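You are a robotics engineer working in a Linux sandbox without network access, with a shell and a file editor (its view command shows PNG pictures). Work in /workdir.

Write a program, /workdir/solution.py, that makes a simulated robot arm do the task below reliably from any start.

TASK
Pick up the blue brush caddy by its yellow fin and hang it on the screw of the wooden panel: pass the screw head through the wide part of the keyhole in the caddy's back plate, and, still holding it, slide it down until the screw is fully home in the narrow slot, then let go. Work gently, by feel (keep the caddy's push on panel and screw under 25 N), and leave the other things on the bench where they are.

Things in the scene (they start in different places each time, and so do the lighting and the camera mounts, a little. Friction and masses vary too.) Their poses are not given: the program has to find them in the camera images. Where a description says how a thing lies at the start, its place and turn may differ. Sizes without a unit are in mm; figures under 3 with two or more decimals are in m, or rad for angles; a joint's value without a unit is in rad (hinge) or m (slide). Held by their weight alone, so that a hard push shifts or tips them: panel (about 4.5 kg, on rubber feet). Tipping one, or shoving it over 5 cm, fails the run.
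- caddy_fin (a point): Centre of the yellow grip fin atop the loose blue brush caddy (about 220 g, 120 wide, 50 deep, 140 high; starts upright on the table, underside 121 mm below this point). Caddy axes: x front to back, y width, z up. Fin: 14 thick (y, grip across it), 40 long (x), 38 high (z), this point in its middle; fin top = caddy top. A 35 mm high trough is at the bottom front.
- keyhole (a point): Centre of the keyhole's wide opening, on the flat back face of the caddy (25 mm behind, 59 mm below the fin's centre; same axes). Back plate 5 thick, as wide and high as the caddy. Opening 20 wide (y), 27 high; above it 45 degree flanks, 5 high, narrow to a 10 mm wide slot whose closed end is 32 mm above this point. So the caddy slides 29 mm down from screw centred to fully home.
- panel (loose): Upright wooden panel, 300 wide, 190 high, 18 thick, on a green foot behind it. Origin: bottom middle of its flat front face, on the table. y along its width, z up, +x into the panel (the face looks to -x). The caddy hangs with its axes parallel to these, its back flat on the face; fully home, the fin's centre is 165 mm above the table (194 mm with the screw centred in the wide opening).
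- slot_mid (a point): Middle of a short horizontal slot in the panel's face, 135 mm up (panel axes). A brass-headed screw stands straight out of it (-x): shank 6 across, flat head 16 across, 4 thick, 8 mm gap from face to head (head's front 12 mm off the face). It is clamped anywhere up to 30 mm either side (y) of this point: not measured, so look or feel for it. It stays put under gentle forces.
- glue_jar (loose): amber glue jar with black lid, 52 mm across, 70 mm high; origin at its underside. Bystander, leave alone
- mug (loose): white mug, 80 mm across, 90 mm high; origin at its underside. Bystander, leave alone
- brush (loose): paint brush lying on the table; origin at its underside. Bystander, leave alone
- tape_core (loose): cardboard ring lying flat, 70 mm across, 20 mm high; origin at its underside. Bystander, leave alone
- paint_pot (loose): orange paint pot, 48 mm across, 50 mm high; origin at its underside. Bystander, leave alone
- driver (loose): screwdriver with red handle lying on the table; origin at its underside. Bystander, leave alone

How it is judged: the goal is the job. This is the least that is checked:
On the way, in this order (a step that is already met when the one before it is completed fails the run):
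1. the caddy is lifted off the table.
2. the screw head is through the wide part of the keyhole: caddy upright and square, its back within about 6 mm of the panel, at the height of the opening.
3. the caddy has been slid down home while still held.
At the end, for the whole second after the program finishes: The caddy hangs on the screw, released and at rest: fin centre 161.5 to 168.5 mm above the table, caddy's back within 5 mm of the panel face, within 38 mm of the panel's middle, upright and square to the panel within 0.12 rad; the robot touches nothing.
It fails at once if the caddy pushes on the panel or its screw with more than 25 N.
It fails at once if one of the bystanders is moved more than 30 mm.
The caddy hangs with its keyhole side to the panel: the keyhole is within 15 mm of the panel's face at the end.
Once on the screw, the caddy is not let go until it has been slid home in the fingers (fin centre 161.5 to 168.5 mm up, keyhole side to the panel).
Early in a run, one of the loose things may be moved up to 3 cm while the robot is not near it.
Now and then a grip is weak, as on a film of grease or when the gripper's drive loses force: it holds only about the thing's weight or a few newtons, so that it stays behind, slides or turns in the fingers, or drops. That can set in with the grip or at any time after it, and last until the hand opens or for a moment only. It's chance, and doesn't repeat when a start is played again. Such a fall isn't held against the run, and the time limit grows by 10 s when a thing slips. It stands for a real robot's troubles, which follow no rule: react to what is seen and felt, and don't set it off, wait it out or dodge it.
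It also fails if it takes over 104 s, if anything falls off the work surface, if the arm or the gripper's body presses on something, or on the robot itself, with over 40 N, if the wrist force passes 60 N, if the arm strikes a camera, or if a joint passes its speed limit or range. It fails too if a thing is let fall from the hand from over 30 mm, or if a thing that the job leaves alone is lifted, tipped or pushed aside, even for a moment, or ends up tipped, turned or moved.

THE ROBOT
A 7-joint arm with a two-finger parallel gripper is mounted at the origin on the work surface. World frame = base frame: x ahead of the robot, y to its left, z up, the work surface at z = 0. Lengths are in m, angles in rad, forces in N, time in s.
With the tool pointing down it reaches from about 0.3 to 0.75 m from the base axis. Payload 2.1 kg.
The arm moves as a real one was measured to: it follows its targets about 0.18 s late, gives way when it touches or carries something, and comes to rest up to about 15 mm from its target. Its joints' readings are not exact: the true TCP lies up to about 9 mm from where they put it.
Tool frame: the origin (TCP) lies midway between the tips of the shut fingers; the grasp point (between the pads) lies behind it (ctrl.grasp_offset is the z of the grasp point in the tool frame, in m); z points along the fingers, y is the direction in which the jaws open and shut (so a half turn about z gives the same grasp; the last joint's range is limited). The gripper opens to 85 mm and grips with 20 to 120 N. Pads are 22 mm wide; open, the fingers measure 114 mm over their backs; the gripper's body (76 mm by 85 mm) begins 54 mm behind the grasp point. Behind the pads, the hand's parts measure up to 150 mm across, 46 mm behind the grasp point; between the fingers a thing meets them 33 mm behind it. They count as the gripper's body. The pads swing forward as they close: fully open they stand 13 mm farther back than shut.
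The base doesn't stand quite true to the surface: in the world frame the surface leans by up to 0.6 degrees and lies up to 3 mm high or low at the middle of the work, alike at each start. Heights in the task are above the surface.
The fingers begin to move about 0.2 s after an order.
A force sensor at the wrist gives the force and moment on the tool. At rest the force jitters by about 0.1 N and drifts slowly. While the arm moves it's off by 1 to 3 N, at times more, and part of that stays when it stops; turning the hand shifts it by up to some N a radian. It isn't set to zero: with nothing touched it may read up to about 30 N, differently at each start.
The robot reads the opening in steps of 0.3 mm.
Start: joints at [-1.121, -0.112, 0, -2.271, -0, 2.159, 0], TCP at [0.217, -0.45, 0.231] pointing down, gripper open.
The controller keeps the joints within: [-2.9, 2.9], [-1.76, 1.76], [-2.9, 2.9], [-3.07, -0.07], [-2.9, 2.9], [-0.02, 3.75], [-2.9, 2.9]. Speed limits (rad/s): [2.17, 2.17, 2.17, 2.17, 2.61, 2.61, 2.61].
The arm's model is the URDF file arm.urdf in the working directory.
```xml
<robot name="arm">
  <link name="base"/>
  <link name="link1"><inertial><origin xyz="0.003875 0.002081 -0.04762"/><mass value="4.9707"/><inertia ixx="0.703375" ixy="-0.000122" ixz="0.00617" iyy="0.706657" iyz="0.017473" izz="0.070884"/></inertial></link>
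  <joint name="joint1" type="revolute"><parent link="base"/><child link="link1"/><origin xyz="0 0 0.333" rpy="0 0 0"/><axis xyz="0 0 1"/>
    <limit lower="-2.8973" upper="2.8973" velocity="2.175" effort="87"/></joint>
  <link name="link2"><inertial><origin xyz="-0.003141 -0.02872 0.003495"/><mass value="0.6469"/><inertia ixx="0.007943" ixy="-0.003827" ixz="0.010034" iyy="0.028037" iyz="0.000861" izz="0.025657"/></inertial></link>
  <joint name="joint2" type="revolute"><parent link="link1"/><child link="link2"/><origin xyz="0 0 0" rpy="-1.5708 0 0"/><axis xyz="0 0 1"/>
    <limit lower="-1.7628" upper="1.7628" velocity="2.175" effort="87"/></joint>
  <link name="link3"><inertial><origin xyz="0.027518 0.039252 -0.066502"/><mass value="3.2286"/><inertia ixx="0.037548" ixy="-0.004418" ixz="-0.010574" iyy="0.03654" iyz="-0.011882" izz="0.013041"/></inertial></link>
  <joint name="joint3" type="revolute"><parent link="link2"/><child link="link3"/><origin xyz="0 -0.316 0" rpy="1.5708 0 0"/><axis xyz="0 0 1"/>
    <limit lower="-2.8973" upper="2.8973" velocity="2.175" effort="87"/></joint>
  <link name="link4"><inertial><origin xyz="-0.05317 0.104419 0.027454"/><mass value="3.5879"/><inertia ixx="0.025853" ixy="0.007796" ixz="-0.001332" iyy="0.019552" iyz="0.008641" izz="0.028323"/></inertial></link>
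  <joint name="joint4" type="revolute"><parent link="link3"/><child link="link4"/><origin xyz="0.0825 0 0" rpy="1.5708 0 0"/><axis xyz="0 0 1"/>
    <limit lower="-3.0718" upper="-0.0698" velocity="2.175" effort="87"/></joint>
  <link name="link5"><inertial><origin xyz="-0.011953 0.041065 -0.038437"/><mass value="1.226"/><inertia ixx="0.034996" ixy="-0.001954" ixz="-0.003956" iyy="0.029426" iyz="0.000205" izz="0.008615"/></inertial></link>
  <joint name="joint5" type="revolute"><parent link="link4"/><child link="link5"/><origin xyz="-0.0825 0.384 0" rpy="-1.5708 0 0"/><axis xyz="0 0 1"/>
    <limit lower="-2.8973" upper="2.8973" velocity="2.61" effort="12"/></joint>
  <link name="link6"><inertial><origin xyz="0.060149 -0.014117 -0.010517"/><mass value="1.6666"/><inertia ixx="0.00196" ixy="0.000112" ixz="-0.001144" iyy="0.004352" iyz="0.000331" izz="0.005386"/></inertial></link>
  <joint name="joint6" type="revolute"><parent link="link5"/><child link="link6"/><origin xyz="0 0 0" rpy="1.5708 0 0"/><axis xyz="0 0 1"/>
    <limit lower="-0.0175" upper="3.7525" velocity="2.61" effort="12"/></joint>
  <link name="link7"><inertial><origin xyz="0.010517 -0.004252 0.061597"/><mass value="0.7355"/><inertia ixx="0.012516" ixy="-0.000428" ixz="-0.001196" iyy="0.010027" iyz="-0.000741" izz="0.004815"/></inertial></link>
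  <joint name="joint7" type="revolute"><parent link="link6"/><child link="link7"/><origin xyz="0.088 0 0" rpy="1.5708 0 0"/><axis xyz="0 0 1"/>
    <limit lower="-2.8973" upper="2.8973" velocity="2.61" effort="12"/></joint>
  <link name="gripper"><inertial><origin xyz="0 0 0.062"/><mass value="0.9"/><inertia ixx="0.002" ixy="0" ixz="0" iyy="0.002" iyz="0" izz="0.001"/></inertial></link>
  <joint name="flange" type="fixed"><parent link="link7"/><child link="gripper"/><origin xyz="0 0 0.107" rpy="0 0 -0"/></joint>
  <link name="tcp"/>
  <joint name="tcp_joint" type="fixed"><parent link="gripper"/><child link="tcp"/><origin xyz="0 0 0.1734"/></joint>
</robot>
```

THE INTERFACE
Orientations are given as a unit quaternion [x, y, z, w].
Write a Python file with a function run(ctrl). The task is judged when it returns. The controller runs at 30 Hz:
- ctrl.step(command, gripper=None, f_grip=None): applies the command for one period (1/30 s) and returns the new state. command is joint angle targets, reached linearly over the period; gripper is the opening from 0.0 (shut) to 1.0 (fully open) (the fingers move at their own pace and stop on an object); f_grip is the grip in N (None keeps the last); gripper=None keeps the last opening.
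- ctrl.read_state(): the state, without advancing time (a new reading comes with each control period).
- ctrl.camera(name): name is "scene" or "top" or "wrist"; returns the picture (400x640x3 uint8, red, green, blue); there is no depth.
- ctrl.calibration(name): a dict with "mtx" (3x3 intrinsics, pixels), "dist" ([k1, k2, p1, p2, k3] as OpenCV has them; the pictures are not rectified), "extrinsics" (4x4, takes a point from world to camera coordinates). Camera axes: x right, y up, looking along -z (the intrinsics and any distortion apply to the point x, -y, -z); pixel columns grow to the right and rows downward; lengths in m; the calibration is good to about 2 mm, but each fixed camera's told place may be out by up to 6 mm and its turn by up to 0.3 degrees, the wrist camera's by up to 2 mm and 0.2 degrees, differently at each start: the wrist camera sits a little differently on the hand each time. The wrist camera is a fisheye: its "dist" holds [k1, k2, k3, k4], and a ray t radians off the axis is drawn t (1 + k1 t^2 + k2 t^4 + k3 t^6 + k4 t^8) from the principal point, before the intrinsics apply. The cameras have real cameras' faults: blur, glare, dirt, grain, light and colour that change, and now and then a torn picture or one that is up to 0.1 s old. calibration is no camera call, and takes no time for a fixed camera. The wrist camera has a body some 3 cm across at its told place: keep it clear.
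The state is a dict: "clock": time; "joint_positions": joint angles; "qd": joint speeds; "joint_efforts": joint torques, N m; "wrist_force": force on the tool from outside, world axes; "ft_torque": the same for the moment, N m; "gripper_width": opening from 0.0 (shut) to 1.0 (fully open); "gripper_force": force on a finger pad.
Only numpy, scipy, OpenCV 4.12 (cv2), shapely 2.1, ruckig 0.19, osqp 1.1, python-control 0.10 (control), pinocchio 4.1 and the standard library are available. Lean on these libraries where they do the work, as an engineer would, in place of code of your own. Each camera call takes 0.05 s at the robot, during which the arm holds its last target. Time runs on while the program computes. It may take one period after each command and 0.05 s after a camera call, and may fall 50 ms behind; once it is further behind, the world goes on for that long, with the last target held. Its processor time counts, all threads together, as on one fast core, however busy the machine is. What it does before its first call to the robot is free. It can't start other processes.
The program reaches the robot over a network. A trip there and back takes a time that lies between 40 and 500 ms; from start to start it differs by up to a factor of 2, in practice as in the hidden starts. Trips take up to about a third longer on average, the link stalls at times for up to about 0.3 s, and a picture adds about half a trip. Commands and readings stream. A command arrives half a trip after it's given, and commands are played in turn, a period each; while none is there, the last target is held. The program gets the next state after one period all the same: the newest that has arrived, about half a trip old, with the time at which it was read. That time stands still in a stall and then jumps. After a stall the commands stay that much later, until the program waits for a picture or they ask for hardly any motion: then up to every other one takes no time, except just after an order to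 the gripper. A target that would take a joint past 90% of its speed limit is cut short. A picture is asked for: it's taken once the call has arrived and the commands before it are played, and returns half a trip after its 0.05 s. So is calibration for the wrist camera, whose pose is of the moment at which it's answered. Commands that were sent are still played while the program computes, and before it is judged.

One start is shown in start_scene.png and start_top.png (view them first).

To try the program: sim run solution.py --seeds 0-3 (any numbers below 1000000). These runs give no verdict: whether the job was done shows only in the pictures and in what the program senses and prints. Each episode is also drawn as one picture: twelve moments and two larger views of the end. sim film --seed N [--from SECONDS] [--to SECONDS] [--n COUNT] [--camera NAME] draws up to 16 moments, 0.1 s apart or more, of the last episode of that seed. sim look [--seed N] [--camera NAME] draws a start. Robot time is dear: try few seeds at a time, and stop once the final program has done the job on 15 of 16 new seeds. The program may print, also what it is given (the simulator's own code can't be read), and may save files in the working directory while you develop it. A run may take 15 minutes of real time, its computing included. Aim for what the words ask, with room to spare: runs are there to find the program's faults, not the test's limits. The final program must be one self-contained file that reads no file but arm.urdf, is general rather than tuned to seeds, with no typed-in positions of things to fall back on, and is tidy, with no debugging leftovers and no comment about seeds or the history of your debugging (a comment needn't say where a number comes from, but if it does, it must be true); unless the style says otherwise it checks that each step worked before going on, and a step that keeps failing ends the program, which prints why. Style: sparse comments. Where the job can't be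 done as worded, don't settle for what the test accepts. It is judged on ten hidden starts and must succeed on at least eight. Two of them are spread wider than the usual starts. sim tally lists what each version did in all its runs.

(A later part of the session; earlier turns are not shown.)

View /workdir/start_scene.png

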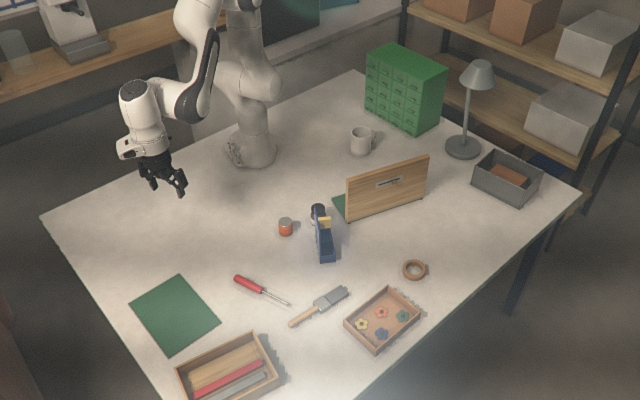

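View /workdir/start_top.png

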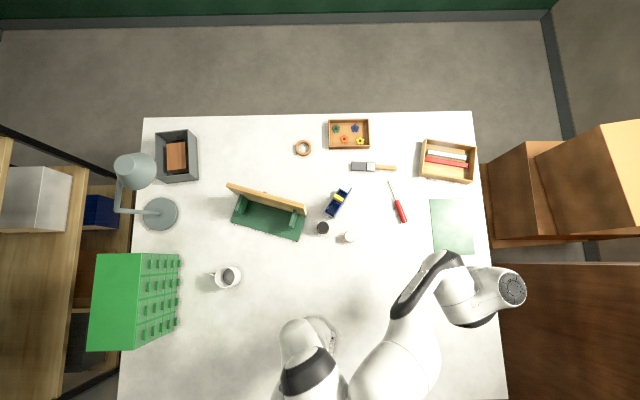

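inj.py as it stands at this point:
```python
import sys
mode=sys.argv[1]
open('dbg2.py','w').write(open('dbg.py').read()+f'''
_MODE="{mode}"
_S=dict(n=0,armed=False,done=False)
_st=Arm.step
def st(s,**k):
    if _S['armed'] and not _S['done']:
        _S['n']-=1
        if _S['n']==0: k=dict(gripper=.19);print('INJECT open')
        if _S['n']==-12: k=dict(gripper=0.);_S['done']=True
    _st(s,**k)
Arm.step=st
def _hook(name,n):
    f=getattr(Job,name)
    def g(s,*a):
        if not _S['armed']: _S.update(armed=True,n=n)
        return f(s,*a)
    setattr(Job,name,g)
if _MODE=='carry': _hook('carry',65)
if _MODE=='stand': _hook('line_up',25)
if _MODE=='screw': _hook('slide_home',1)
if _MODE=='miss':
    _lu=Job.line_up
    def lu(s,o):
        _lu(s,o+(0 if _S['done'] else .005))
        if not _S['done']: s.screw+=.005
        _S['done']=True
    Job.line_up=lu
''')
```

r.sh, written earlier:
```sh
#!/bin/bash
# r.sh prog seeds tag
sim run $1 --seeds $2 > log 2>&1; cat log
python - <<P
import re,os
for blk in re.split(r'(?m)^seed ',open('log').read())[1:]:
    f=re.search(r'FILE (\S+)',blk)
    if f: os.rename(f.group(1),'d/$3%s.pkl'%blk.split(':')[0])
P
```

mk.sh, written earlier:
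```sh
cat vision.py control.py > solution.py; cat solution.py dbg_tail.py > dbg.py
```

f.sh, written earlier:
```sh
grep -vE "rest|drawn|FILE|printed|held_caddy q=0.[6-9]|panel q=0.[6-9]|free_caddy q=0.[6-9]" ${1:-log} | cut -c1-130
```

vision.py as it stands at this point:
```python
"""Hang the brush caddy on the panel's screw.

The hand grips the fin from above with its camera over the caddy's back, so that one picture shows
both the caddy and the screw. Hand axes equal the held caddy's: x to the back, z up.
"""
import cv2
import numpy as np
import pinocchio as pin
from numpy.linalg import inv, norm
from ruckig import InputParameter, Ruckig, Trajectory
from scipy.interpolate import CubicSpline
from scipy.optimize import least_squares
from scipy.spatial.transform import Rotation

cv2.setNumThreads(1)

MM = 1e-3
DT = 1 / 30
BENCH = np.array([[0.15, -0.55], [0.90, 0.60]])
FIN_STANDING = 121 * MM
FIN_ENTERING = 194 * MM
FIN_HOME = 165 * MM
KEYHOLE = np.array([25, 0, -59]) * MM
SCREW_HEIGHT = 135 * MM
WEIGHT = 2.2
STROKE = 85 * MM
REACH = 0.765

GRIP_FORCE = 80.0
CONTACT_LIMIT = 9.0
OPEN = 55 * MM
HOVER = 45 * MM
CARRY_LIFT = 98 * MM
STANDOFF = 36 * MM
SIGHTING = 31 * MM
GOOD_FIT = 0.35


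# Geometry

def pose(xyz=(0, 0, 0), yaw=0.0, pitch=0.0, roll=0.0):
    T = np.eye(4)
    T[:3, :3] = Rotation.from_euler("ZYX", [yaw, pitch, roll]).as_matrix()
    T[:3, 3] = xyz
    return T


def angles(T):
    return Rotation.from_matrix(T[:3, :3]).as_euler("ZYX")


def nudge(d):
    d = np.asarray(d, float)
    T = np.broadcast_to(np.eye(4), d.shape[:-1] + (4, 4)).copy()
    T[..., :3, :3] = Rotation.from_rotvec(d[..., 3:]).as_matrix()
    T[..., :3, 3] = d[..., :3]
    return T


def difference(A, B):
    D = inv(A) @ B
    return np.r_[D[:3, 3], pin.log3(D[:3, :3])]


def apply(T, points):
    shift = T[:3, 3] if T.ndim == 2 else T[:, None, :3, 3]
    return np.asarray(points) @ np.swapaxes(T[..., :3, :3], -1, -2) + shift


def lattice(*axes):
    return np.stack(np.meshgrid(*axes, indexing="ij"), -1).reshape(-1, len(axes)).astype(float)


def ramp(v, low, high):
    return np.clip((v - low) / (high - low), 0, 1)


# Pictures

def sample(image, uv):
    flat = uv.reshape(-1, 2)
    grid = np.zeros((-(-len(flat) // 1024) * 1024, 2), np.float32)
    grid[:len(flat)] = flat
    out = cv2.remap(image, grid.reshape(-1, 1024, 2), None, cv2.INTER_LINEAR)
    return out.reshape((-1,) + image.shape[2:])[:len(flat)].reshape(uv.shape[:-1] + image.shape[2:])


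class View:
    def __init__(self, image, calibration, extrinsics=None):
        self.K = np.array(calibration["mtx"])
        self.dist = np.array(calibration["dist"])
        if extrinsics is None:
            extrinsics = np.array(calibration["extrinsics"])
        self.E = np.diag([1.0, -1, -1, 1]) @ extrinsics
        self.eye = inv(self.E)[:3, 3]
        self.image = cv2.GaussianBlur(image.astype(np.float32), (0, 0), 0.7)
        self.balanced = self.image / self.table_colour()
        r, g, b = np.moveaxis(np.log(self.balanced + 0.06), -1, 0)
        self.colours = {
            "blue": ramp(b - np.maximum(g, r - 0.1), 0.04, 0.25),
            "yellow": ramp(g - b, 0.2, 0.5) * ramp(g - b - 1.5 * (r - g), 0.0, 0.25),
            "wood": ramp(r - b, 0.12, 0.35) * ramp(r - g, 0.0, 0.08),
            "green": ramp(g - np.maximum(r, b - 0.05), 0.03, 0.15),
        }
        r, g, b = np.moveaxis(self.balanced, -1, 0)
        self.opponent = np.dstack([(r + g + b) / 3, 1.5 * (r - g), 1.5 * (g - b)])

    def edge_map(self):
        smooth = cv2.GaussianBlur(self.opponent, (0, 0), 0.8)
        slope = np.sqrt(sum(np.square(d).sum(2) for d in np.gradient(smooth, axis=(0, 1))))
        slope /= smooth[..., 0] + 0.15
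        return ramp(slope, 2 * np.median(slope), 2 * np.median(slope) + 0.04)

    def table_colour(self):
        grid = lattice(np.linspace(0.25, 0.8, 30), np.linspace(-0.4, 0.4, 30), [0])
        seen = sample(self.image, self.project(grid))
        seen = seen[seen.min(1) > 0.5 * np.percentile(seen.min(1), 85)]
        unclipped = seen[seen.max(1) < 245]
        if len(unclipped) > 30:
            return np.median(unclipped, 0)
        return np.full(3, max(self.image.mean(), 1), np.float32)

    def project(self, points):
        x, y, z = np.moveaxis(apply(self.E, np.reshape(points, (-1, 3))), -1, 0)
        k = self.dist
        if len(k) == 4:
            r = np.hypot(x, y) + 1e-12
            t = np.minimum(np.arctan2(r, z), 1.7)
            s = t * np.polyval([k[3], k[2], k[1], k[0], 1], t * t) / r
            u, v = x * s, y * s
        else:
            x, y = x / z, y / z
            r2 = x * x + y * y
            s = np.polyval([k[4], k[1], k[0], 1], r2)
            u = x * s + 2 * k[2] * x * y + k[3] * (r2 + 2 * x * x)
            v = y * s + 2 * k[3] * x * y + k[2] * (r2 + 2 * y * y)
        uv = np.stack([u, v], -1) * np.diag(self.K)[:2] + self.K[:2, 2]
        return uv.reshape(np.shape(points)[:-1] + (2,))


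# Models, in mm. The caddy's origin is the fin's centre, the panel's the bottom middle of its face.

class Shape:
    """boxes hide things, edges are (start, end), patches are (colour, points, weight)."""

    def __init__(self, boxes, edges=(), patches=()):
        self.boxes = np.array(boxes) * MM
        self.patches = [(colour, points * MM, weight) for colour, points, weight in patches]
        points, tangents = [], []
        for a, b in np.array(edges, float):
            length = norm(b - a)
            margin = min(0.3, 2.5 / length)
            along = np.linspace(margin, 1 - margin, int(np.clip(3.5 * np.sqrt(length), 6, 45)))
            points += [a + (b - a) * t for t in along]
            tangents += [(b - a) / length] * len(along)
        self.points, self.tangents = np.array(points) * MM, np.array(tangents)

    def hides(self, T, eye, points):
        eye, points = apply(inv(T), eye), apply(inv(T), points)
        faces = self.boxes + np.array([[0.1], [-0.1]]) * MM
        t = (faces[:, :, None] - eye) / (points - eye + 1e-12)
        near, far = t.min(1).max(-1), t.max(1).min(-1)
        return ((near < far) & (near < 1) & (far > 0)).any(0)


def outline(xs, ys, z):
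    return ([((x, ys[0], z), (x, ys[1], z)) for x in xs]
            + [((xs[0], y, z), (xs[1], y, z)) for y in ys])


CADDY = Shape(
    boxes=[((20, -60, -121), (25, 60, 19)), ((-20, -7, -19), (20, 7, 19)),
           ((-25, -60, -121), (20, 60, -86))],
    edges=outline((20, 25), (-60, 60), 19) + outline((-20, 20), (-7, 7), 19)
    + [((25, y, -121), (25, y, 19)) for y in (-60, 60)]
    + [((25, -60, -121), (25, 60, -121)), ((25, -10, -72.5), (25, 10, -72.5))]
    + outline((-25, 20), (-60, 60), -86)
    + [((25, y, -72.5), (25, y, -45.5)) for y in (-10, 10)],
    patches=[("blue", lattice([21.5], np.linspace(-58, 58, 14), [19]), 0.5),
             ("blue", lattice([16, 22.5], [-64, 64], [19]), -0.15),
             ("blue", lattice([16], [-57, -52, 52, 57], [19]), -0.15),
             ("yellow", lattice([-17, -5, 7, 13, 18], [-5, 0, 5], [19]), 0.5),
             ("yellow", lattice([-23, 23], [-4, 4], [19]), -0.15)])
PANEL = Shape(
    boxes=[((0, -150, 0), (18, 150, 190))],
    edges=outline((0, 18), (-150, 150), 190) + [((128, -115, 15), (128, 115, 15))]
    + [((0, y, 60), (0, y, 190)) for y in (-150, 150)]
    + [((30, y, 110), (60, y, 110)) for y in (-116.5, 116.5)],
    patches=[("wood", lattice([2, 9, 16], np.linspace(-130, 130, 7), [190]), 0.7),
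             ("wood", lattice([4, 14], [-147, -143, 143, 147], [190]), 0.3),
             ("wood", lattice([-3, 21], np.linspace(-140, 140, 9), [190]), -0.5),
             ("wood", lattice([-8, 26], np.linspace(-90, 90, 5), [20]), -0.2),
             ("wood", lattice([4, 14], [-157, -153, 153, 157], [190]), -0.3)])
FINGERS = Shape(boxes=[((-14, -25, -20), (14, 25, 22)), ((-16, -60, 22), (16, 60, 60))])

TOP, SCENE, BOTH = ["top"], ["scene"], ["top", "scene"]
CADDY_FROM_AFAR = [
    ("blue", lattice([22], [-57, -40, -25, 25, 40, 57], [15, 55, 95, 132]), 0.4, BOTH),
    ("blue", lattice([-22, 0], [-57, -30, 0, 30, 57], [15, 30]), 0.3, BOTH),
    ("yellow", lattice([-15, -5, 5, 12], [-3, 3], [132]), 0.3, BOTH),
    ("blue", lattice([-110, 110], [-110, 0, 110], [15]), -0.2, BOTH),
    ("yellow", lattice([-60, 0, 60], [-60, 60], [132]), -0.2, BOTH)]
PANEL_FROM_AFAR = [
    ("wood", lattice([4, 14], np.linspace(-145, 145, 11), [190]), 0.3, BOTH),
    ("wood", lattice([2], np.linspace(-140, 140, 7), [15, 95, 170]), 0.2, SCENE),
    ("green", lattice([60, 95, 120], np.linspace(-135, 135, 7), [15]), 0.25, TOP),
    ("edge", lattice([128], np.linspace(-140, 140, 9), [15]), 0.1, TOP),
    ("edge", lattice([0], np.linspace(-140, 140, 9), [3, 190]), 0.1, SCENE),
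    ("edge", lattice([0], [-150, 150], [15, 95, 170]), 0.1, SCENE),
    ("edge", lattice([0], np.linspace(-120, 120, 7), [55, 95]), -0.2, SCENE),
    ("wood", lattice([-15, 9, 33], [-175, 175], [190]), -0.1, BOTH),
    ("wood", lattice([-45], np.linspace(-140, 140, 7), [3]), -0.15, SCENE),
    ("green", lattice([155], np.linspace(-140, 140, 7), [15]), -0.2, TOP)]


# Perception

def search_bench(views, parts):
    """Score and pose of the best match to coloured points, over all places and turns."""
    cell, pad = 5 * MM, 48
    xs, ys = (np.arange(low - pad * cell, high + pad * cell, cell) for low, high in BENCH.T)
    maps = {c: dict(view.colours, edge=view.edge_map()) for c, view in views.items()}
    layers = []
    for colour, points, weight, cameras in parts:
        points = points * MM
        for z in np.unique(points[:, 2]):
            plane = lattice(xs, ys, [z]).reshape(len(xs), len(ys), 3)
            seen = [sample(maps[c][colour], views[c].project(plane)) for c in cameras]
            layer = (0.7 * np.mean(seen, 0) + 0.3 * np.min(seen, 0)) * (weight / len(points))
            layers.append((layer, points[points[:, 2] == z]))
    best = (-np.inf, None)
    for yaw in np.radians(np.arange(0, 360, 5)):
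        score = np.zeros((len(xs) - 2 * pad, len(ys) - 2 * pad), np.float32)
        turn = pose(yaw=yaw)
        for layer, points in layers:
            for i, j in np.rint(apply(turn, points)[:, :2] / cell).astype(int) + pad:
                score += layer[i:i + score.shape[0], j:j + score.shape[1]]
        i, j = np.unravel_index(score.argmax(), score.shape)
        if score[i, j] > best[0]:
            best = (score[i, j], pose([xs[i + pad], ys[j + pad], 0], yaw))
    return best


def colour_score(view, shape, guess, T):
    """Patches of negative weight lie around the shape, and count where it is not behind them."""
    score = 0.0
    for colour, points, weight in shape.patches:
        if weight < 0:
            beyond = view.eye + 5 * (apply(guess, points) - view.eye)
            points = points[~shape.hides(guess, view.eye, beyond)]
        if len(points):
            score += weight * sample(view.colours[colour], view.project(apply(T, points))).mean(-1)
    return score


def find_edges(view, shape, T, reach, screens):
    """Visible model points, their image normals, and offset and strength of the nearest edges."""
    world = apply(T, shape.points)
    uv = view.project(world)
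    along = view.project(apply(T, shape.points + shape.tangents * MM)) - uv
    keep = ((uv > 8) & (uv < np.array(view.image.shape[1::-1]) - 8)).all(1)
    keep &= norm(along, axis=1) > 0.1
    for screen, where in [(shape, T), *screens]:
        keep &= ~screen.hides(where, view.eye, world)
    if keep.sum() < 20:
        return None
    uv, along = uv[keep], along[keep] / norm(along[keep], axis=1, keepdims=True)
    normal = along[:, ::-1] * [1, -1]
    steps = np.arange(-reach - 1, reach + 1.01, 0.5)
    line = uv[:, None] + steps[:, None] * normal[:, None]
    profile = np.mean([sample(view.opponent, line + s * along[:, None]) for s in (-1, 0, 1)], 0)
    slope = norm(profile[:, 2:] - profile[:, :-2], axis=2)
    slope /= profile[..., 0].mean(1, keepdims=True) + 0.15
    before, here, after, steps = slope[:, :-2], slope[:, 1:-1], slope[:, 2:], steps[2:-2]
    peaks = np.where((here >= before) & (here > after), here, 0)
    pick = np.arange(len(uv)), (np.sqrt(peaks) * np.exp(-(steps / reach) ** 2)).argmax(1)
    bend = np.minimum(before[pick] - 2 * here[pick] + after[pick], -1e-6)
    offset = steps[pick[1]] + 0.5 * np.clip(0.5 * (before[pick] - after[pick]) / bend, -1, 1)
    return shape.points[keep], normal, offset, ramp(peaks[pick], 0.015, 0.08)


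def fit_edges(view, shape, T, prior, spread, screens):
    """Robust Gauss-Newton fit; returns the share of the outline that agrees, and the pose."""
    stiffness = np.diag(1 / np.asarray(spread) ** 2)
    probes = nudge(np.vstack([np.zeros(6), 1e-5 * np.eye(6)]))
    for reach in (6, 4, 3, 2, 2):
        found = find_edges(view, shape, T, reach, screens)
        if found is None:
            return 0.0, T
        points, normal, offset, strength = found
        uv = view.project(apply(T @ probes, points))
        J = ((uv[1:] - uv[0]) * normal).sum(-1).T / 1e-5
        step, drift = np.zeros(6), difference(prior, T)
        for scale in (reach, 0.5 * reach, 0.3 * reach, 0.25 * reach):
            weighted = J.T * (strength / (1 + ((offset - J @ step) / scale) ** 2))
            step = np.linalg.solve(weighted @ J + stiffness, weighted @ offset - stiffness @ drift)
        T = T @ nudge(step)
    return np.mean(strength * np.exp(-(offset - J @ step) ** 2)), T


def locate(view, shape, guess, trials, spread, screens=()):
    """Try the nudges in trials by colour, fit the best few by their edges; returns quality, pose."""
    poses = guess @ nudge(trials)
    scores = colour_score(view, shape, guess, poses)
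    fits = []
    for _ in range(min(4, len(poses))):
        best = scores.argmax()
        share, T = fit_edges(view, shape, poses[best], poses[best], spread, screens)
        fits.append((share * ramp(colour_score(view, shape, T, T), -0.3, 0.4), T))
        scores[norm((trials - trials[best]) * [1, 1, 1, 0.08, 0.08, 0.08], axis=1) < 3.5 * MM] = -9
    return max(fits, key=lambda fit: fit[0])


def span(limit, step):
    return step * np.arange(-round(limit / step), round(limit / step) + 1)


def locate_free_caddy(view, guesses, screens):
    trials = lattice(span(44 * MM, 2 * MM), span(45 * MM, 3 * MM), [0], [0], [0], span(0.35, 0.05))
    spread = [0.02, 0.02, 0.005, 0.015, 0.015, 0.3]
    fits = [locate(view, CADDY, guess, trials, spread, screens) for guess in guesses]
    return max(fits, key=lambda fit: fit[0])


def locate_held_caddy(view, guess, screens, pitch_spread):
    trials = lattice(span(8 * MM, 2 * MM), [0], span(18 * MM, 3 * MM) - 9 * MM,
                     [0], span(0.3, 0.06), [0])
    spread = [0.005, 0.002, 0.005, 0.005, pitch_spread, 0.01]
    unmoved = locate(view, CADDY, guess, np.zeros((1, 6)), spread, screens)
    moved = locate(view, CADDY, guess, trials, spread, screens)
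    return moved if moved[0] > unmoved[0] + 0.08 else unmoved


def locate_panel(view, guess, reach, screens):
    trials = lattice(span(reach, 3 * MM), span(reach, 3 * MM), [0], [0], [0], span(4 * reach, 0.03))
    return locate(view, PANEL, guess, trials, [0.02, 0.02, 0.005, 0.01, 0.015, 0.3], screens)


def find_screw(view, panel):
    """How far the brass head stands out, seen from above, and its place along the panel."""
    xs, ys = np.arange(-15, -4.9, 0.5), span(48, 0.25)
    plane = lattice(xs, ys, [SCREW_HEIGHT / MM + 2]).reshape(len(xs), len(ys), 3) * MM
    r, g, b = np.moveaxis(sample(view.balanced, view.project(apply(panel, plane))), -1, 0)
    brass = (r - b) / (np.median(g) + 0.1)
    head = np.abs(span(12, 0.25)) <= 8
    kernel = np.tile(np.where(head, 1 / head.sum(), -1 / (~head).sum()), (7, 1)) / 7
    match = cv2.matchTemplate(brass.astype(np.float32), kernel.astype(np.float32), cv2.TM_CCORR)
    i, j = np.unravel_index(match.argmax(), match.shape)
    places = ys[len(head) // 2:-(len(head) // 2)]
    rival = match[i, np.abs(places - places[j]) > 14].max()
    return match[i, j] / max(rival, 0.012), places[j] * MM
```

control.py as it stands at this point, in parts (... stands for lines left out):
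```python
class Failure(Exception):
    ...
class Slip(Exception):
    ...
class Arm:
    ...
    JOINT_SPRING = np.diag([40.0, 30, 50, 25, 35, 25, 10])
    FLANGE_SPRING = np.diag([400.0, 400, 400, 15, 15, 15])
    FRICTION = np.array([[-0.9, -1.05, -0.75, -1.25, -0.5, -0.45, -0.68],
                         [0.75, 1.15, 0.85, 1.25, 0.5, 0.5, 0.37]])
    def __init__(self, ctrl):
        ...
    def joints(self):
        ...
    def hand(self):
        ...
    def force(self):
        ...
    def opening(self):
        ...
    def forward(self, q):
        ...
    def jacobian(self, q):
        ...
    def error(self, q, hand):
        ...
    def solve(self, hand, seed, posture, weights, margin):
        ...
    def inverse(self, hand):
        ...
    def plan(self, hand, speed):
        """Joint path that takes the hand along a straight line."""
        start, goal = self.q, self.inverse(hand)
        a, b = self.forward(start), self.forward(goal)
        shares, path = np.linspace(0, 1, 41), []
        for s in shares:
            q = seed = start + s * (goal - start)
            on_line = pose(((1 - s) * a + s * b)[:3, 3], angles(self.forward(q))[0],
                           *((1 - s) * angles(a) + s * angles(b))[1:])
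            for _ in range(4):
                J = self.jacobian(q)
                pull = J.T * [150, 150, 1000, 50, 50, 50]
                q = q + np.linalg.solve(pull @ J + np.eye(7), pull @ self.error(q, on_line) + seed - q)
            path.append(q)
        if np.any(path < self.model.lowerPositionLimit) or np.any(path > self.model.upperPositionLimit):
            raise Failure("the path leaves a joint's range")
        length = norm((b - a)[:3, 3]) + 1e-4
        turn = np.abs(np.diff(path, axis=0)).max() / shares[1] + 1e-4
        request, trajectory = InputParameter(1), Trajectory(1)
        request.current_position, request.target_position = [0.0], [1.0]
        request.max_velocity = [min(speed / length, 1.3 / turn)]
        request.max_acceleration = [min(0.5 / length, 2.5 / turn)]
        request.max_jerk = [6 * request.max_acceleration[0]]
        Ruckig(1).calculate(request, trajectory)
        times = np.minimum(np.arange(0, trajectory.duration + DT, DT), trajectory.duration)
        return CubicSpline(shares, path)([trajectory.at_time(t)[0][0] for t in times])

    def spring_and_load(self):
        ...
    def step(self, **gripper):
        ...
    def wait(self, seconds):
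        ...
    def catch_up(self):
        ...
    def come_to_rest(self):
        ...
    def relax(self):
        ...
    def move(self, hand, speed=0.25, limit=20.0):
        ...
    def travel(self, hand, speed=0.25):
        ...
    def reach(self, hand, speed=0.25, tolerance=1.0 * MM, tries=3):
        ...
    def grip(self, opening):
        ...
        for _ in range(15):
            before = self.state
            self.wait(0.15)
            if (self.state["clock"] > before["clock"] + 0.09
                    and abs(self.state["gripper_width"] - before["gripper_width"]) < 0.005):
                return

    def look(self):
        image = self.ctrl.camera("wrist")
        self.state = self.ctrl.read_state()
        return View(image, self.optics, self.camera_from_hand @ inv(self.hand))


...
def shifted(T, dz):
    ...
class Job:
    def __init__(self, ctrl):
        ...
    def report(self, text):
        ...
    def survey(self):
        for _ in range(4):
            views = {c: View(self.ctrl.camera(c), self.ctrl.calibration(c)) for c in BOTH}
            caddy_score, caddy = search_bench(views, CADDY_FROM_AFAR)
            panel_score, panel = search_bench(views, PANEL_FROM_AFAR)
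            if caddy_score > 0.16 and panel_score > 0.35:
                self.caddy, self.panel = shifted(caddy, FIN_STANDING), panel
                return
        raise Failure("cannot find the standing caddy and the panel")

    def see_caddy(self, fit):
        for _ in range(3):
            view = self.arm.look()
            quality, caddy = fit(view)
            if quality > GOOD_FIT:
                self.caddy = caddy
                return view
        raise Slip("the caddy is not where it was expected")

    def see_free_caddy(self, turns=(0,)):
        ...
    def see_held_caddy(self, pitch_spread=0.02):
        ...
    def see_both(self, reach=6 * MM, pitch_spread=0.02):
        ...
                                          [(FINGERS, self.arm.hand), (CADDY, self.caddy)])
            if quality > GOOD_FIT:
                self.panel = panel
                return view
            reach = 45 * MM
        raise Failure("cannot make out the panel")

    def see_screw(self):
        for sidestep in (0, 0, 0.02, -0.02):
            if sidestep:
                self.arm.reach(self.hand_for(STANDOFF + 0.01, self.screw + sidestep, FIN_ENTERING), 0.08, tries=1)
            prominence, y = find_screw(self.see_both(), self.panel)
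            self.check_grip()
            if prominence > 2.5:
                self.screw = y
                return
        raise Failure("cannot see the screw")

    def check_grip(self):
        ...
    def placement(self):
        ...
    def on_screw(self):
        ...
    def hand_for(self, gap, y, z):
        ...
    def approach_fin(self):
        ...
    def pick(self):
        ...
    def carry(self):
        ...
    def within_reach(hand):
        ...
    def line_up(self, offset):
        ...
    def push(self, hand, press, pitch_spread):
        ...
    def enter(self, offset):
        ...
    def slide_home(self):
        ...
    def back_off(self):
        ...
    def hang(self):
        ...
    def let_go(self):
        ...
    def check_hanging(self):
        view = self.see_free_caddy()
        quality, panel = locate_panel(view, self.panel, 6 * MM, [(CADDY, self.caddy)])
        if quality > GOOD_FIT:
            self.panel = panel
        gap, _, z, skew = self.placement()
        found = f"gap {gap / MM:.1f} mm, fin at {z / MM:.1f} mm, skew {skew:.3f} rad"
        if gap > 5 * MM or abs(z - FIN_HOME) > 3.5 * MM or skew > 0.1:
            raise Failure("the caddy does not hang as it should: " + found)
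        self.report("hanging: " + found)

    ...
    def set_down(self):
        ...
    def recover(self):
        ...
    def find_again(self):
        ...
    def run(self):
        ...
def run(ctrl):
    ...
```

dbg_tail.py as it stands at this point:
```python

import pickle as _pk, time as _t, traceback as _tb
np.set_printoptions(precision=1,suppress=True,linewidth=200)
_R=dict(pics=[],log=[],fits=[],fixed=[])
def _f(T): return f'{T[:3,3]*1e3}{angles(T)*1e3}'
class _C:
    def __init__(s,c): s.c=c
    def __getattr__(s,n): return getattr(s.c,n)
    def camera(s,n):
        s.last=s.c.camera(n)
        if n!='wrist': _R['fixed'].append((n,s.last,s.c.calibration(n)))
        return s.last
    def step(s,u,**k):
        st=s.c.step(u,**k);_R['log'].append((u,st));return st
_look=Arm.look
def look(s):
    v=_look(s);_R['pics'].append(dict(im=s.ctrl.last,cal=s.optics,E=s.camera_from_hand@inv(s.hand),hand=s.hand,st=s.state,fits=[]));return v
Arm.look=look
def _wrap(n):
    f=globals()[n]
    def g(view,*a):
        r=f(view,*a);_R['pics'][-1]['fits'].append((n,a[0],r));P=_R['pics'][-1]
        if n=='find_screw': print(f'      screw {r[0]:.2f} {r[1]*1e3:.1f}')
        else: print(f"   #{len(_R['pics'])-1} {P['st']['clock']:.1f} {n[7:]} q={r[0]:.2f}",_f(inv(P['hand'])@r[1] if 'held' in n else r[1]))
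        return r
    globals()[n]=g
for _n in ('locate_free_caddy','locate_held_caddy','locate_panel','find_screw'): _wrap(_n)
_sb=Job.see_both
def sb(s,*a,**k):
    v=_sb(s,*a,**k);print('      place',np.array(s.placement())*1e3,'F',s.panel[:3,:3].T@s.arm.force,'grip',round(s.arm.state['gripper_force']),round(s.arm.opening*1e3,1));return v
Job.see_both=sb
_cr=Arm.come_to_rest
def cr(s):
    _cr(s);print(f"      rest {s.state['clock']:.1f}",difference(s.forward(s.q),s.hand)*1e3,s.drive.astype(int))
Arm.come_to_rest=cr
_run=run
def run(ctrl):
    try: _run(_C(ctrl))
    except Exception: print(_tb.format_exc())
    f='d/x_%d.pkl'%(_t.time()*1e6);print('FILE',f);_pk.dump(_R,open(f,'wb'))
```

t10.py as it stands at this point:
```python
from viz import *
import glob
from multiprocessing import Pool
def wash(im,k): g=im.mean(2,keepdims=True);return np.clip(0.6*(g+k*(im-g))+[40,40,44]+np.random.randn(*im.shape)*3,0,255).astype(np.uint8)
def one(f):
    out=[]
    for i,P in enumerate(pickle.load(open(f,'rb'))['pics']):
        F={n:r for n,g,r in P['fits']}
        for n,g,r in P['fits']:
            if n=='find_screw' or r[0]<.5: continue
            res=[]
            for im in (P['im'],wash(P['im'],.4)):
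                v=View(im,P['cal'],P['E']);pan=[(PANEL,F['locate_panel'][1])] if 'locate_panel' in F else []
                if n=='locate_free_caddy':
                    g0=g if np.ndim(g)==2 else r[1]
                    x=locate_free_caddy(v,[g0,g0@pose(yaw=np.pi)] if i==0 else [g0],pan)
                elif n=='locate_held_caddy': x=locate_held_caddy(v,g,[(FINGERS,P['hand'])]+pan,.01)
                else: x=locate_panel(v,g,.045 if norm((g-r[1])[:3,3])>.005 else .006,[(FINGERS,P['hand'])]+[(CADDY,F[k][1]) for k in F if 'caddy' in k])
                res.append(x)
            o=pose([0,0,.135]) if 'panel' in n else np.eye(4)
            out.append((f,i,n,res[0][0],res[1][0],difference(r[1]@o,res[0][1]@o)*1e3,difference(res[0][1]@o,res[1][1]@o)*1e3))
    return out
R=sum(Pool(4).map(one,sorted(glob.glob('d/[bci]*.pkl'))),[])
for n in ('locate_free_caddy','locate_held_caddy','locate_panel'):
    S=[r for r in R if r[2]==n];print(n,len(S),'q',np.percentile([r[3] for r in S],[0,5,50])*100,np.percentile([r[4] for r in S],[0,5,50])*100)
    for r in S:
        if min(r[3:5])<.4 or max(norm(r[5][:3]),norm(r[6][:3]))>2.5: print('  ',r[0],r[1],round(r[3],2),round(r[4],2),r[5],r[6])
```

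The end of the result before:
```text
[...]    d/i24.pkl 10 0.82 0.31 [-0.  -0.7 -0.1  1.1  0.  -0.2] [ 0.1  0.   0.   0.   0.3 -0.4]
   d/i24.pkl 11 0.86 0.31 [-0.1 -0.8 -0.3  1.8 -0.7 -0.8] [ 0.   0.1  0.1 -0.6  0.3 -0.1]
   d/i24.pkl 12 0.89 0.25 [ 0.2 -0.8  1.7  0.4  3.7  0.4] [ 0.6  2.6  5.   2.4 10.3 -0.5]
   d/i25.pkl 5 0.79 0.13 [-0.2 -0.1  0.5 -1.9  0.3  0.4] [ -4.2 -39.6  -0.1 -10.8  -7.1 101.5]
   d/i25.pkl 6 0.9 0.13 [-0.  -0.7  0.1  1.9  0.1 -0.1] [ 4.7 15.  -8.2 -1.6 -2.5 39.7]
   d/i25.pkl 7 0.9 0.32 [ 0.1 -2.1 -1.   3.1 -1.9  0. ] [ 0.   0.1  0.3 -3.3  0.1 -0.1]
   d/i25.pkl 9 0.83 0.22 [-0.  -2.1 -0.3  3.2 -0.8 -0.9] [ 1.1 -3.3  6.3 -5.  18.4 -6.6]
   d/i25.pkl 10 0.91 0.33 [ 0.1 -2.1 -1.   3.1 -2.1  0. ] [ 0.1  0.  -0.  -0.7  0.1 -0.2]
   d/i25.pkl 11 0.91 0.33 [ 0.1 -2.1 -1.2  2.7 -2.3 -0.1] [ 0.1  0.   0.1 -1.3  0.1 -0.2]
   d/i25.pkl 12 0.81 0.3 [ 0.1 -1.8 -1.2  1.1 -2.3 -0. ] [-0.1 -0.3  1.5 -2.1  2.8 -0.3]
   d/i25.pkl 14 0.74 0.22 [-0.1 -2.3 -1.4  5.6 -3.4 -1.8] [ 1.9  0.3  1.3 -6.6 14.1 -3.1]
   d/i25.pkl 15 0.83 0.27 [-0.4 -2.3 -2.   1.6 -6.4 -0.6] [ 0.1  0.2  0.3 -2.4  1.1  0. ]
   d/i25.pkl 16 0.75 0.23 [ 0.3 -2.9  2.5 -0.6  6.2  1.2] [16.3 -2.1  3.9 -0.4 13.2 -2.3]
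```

```bash
cd /workdir; python - <<'E'
s=open('vision.py').read()
s=s.replace("    def __init__(self, image, calibration, extrinsics=None):",'    """A calibrated picture. A boost above 1 brings out colours that glare has washed out."""\n\n    def __init__(self, image, calibration, extrinsics=None, boost=1.0):')
s=s.replace("np.moveaxis(np.log(self.balanced + 0.06), -1, 0)","np.moveaxis(boost * np.log(self.balanced + 0.06), -1, 0)")
s=s.replace("GOOD_FIT = 0.35\n","GOOD_FIT = 0.42\nBOOSTS = (1.0, 1.0, 2.0, 3.5)\n")
open('vision.py','w').write(s)
s=open('control.py').read()
s=s.replace("def look(self):","def look(self, boost=1.0):").replace("self.camera_from_hand @ inv(self.hand))","self.camera_from_hand @ inv(self.hand), boost)")
s=s.replace('''        for _ in range(4):
            views = {c: View(self.ctrl.camera(c), self.ctrl.calibration(c)) for c in BOTH}''','''        for boost in BOOSTS:
            views = {c: View(self.ctrl.camera(c), self.ctrl.calibration(c), boost=boost) for c in BOTH}''')
a=s.index("    def see_caddy");b=s.index("    def see_screw")
s=s[:a]+'''    def see(self, fit):
        for boost in BOOSTS:
            view = self.arm.look(boost)
            quality, T = fit(view)
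            if quality > GOOD_FIT:
                return view, T
        return None, None

    def see_caddy(self, fit):
        view, caddy = self.see(fit)
        if view is None:
            raise Slip("the caddy is not where it was expected")
        self.caddy = caddy
        return view

    def see_free_caddy(self, turns=(0,)):
        guesses = [self.caddy @ pose(yaw=turn) for turn in turns]
        return self.see_caddy(lambda view: locate_free_caddy(view, guesses, [(PANEL, self.panel)]))

    def see_held_caddy(self, pitch_spread=0.02):
        view = self.see_caddy(lambda view: locate_held_caddy(
            view, self.arm.hand @ self.held, [(FINGERS, self.arm.hand), (PANEL, self.panel)],
            pitch_spread))
        self.held = inv(self.arm.hand) @ self.caddy
        return view

    def see_panel(self, view, reach=6 * MM):
        screens = [(FINGERS, self.arm.hand), (CADDY, self.caddy)]
        quality, panel = locate_panel(view, self.panel, reach, screens)
        if quality < 0.6:
            view, panel = self.see(lambda view: locate_panel(view, self.panel, 45 * MM, screens))
        if view is None:
            raise Failure("cannot make out the panel")
        self.panel = panel
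        return view

    def see_both(self, reach=6 * MM, pitch_spread=0.02):
        return self.see_panel(self.see_held_caddy(pitch_spread), reach)

'''+s[b:]
s=s.replace('''        view = self.see_free_caddy()
        quality, panel = locate_panel(view, self.panel, 6 * MM, [(CADDY, self.caddy)])
        if quality > GOOD_FIT:
            self.panel = panel
''','''        self.see_panel(self.see_free_caddy())
''')
open('control.py','w').write(s)
s=open('dbg_tail.py').read()
s=s.replace("def look(s):\n    v=_look(s);","def look(s,*a):\n    v=_look(s,*a);")
open('dbg_tail.py','w').write(s)
s=open('t10.py').read()
s=s.replace("for im in (P['im'],wash(P['im'],.4)):\n                v=View(im,P['cal'],P['E'])","for im,bo in ((P['im'],1),(wash(P['im'],.4),3.5)):\n                v=View(im,P['cal'],P['E'],bo)").replace("if min(r[3:5])<.4 or max(norm(r[5][:3]),norm(r[6][:3]))>2.5","if r[4]>.42 and norm(r[6][:3])>2.5")
open('t10.py','w').write(s)
E
sh mk.sh; OMP_NUM_THREADS=1 python t10.py | head -40; python inj.py carry; ./r.sh dbg2.py 20-23 j > /dev/null; sh f.sh | grep -v "^ *screw [0-9]"; grep drawn log
```

```text
locate_free_caddy 128 q [47.6 55.3 86.7] [38.4 49.7 75.6]
locate_held_caddy 224 q [54.9 64.9 83. ] [36.8 56.3 72.9]
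locate_panel 158 q [72.5 75.6 84.2] [37.5 56.2 72.4]
   d/b10.pkl 6 0.86 0.77 [ 0.  -0.8 -0.3  1.2 -0.9 -0.1] [  1.8   7.3 -11.8   0.4 -16.2   1. ]
   d/i25.pkl 16 0.75 0.6 [ 0.3 -2.9  2.5 -0.6  6.2  1.2] [-1.  -2.2  3.2 -1.4 -1.6 -1.9]
seed 20: ran (70.73 s, 7.07 s of it while the program computed)
  peaks (forces smoothed over 0.04 s; joint_speed as a share of its limit): {'wrist_N': 5.25, 'joint_speed': 0.5}
     10.6 s  caddy lifted
    INJECT open
     13.6 s  the caddy left the fingers
       #5 16.4 free_caddy q=0.16 [ 473.2 -118.8  131.1][3022.    33.4  -25.5]
       #6 24.2 free_caddy q=0.36 [ 434.1 -150.4  110.4][591.1  21.9  52.9]
       #7 24.6 free_caddy q=0.36 [ 434.2 -150.4  110.7][590.7  22.3  52.7]
       #8 25.0 free_caddy q=0.38 [ 452.1 -138.5  111. ][-2527.3     6.7   -35.4]
       #9 25.4 free_caddy q=0.37 [ 451.3 -139.   110.5][-2539.4     7.1   -34.9]
     25.4 s  the caddy is not where it was expected
       #10 28.1 free_caddy q=0.36 [ 438.8 -149.6  129.6][620.2  14.9  34.4]
       #11 36.4 free_caddy q=0.37 [ 449.7 -136.3  112.8][-2509.4     4.1    -3.9]
       #12 36.8 free_caddy q=0.37 [ 449.7 -136.3  112.8][-2508.9     3.5    -3.9]
       #13 37.2 free_caddy q=0.39 [ 449.5 -136.4  112.4][-2514.3     4.6    -4.3]
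       #14 37.6 free_caddy q=0.39 [ 449.6 -136.4  112.5][-2510.9     4.6    -4.1]
     37.6 s  the caddy is not where it was expected
       #15 40.4 free_caddy q=0.27 [ 427.2 -150.4  119.5][481.5  -3.3  28.7]
       #16 48.5 free_caddy q=0.38 [497.9 -96.  109.9][-2516.6    55.1     4.1]
       #17 48.8 free_caddy q=0.38 [497.7 -95.5 110.3][-2514.7    55.3     9.1]
       #18 49.3 free_caddy q=0.39 [ 451.6 -138.7  110.8][-2531.6     7.1   -34.1]
       #19 49.7 free_caddy q=0.39 [ 451.7 -138.7  110.9][-2533.1     4.9   -33.9]
     49.7 s  the caddy is not where it was expected
       #20 52.4 free_caddy q=0.36 [ 436.6 -150.   123.7][600.3  11.3  43.4]
       #21 60.5 free_caddy q=0.33 [ 431.2 -146.   110.3][618.7  20.1   6.3]
       #22 60.9 free_caddy q=0.33 [ 431.2 -146.   110.4][618.4  19.8   7.3]
       #23 61.3 free_caddy q=0.32 [ 431.2 -146.   110.5][617.7  19.4   7.6]
       #24 61.7 free_caddy q=0.35 [ 450.2 -137.4  111.6][-2533.6    11.6   -15.6]
     61.7 s  the caddy is not where it was expected
       #25 64.6 free_caddy q=0.35 [ 431.1 -147.7  113.6][606.9  -1.9  12.9]
    Stopped: the grip keeps failing
seed 21: ran (73.29 s, 7.07 s of it while the program computed)
  peaks (forces smoothed over 0.04 s; joint_speed as a share of its limit): {'wrist_N': 3.35, 'joint_speed': 0.49}
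     10.4 s  caddy lifted
    INJECT open
     13.4 s  the caddy left the fingers
       #5 16.3 free_caddy q=0.23 [625.7 -93.4 117.6][2635.4    2.2   -2.2]
       #6 24.2 free_caddy q=0.32 [604.8 -64.2 123. ][3072.   -15.5  -57.9]
       #7 24.8 free_caddy q=0.33 [604.9 -64.3 123.9][3075.2  -15.   -57.6]
       #8 25.2 free_caddy q=0.30 [605.7 -64.9 128.7][3126.2  -16.3  -58.3]
       #9 25.7 free_caddy q=0.28 [607.3 -64.4 130. ][-3110.1   -32.2   -45.9]
     25.7 s  the caddy is not where it was expected
       #10 28.5 free_caddy q=0.33 [642.8 133.9 172.6][2770.3   13.3   -7.3]
       #11 36.6 free_caddy q=0.35 [604.4 -63.8 121.8][3060.4   -9.6  -59.3]
       #12 37.1 free_caddy q=0.31 [606.  -64.3 127.9][-3136.3   -20.1   -49.9]
       #13 37.5 free_caddy q=0.35 [604.2 -63.8 123.2][3051.7   -8.8  -58.9]
       #14 38.0 free_caddy q=0.31 [606.6 -64.3 129.8][-3124.3   -25.5   -48.6]
     38.0 s  the caddy is not where it was expected
       #15 40.8 free_caddy q=0.30 [643.3 136.1 175.1][2765.2   12.2   -9.2]
       #16 49.0 free_caddy q=0.35 [604.5 -62.6 123.9][3102.5   -1.2  -47.3]
       #17 49.4 free_caddy q=0.33 [604.4 -62.8 125.5][3104.7    1.8  -47.9]
       #18 49.8 free_caddy q=0.28 [605.9 -63.1 134.1][-3126.8    -4.    -44.3]
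       #19 50.3 free_caddy q=0.27 [606.9 -62.4 132.6][-3108.2    -5.9   -38.8]
     50.3 s  the caddy is not where it was expected
       #20 53.2 free_caddy q=0.29 [644.7 140.6 171.6][2763.5   17.2    1.2]
       #21 61.9 free_caddy q=0.18 [588.9 -58.3 111. ][-441.7   16.4   11.3]
       #22 62.4 free_caddy q=0.17 [593.5 -55.9 114.3][-647.1  -15.9   14.2]
       #23 63.1 free_caddy q=0.17 [593.7 -59.6 124.1][-583.7   -2.9   30. ]
       #24 63.5 free_caddy q=0.17 [593.4 -59.8 124.8][-580.6   -3.1   33.6]
     63.5 s  the caddy is not where it was expected
       #25 66.3 free_caddy q=0.23 [583.9 -48.9 117.6][-827.7    3.5  -16.7]
    Stopped: the grip keeps failing
seed 22: ran (102.77 s, 6.9 s of it while the program computed)
  peaks (forces smoothed over 0.04 s; joint_speed as a share of its limit): {'wrist_N': 3.66, 'joint_speed': 0.49}
     12.9 s  caddy lifted
    INJECT open
     16.1 s  the caddy left the fingers
       #6 19.3 free_caddy q=0.29 [676.1  -4.9 126.6][2449.1   31.8   11.8]
       #7 28.2 free_caddy q=0.43 [643.3  14.4 106.5][2618.1  -19.   -25.6]
       #8 34.3 free_caddy q=0.34 [606.6  45.8 106.9][2632.8  -39.8  -19.7]
       #9 34.6 free_caddy q=0.34 [606.6  45.9 106.6][2632.3  -39.6  -18. ]
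       #10 35.0 free_caddy q=0.22 [611.6  43.4 107.2][2600.1  -75.6  -16.9]
       #11 35.3 free_caddy q=0.20 [611.7  50.1 120.8][2690.9   -2.3    6.9]
     35.3 s  the caddy is not where it was expected
       #12 38.0 free_caddy q=0.20 [618.1  39.3 124.6][2386.   -17.     0.5]
       #13 47.7 free_caddy q=0.43 [643.3  14.4 107. ][2620.3  -17.2  -26.6]
       #14 53.7 free_caddy q=0.33 [606.5  45.9 106.3][2633.8  -38.5  -17.8]
       #15 54.0 free_caddy q=0.32 [606.3  45.8 106.5][2634.3  -38.   -19.2]
       #16 54.4 free_caddy q=0.33 [606.4  45.8 106.5][2634.2  -38.1  -18.4]
       #17 54.8 free_caddy q=0.33 [606.4  45.9 106.4][2633.7  -38.2  -19. ]
     54.8 s  the caddy is not where it was expected
       #18 57.5 free_caddy q=0.29 [604.7 185.7 167.3][2693.1   -4.3    7.8]
       #19 66.9 free_caddy q=0.42 [641.2  17.3  98.7][2614.3    6.1  -35.3]
       #20 72.8 free_caddy q=0.22 [608.4  46.  107. ][2678.6  -30.9  -11.9]
       #21 73.2 free_caddy q=0.23 [610.1  49.1 107.3][2593.4  -30.4   16.5]
       #22 73.5 free_caddy q=0.41 [603.9  47.5  95.9][2635.6  -13.6    4.2]
       #23 73.8 free_caddy q=0.23 [607.4  43.7  98.1][2298.4   16.4  -44. ]
     73.8 s  the caddy is not where it was expected
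       #24 76.6 free_caddy q=0.42 [604.4  46.1  97.8][2634.   -14.3    8.1]
       #25 86.1 free_caddy q=0.44 [643.4  14.2 106.9][2620.2  -20.4  -28.8]
       #26 92.1 free_caddy q=0.37 [606.   45.4  96.2][2635.   -40.9    0.7]
       #27 92.5 free_caddy q=0.33 [606.4  45.5 106.1][2634.5  -40.4  -20.6]
       #28 92.8 free_caddy q=0.33 [606.5  45.5 106. ][2634.   -41.   -20.2]
       #29 93.2 free_caddy q=0.21 [611.3  44.4 105.9][2799.   -15.2    5.8]
     93.2 s  the caddy is not where it was expected
       #30 95.9 free_caddy q=0.25 [605.4 189.9 162.8][2687.7    6.6   17.2]
    Stopped: the grip keeps failing
seed 23: ran (72.61 s, 6.97 s of it while the program computed)
  peaks (forces smoothed over 0.04 s; joint_speed as a share of its limit): {'wrist_N': 4.48, 'joint_speed': 0.5}
     10.4 s  caddy lifted
    INJECT open
     13.6 s  the caddy left the fingers
       #5 16.6 free_caddy q=0.19 [497.5  58.2 148.7][2596.4   -6.   -15.2]
       #6 24.9 free_caddy q=0.34 [474.8  74.4 104.8][-1663.2    28.3    27.4]
       #7 25.3 free_caddy q=0.34 [474.8  74.2 105.2][-1662.4    28.7    28.7]
       #8 25.7 free_caddy q=0.35 [475.   74.4 104.7][-1663.7    28.     32. ]
       #9 26.1 free_caddy q=0.35 [474.8  74.  105.7][-1662.4    29.4    29.1]
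     26.1 s  the caddy is not where it was expected
       #10 28.9 free_caddy q=0.33 [475.3  73.7 118.6][-1673.7   -34.7    32.6]
       #11 37.1 free_caddy q=0.31 [477.2  75.1 106. ][-1665.5    10.     26.6]
       #12 37.6 free_caddy q=0.32 [477.2  75.3 105.3][-1665.8     9.     27.3]
       #13 38.0 free_caddy q=0.33 [473.9  75.3 106.1][-1673.3    10.6    51.4]
       #14 38.4 free_caddy q=0.33 [473.9  75.2 106.3][-1673.2    10.8    50.4]
     38.4 s  the caddy is not where it was expected
       #15 41.4 free_caddy q=0.31 [473.7  74.1 121.4][-1672.8   -48.5    36.8]
       #16 49.6 free_caddy q=0.34 [474.9  74.6 104.7][-1664.8    24.1    31.7]
       #17 50.0 free_caddy q=0.34 [474.9  74.6 104.8][-1664.9    24.2    31.7]
       #18 50.5 free_caddy q=0.32 [474.4  73.6 107.1][-1660.3    27.9    22.6]
       #19 50.9 free_caddy q=0.33 [474.6  73.9 106.2][-1661.3    26.9    28.2]
     50.9 s  the caddy is not where it was expected
       #20 53.7 free_caddy q=0.32 [475.1  73.3 120.3][-1669.9   -35.9    28.2]
       #21 62.2 free_caddy q=0.31 [477.2  75.5 105.1][-1664.      8.5    25. ]
       #22 62.7 free_caddy q=0.31 [477.2  75.4 105.1][-1664.3     8.4    24.9]
       #23 63.1 free_caddy q=0.33 [473.9  75.1 106.7][-1669.6    11.     46.8]
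       #24 63.5 free_caddy q=0.33 [473.9  75.2 106.4][-1670.4    10.5    48.1]
     63.5 s  the caddy is not where it was expected
       #25 66.3 free_caddy q=0.31 [473.7  74.  121.5][-1673.6   -48.1    35.9]
    Stopped: the grip keeps failing
4 run
seed 20 drawn, picture: /workdir/pics/film_51_20.png
seed 21 drawn, picture: /workdir/pics/film_51_21.png
seed 22 drawn, picture: /workdir/pics/film_51_22.png
seed 23 drawn, picture: /workdir/pics/film_51_23.png
```

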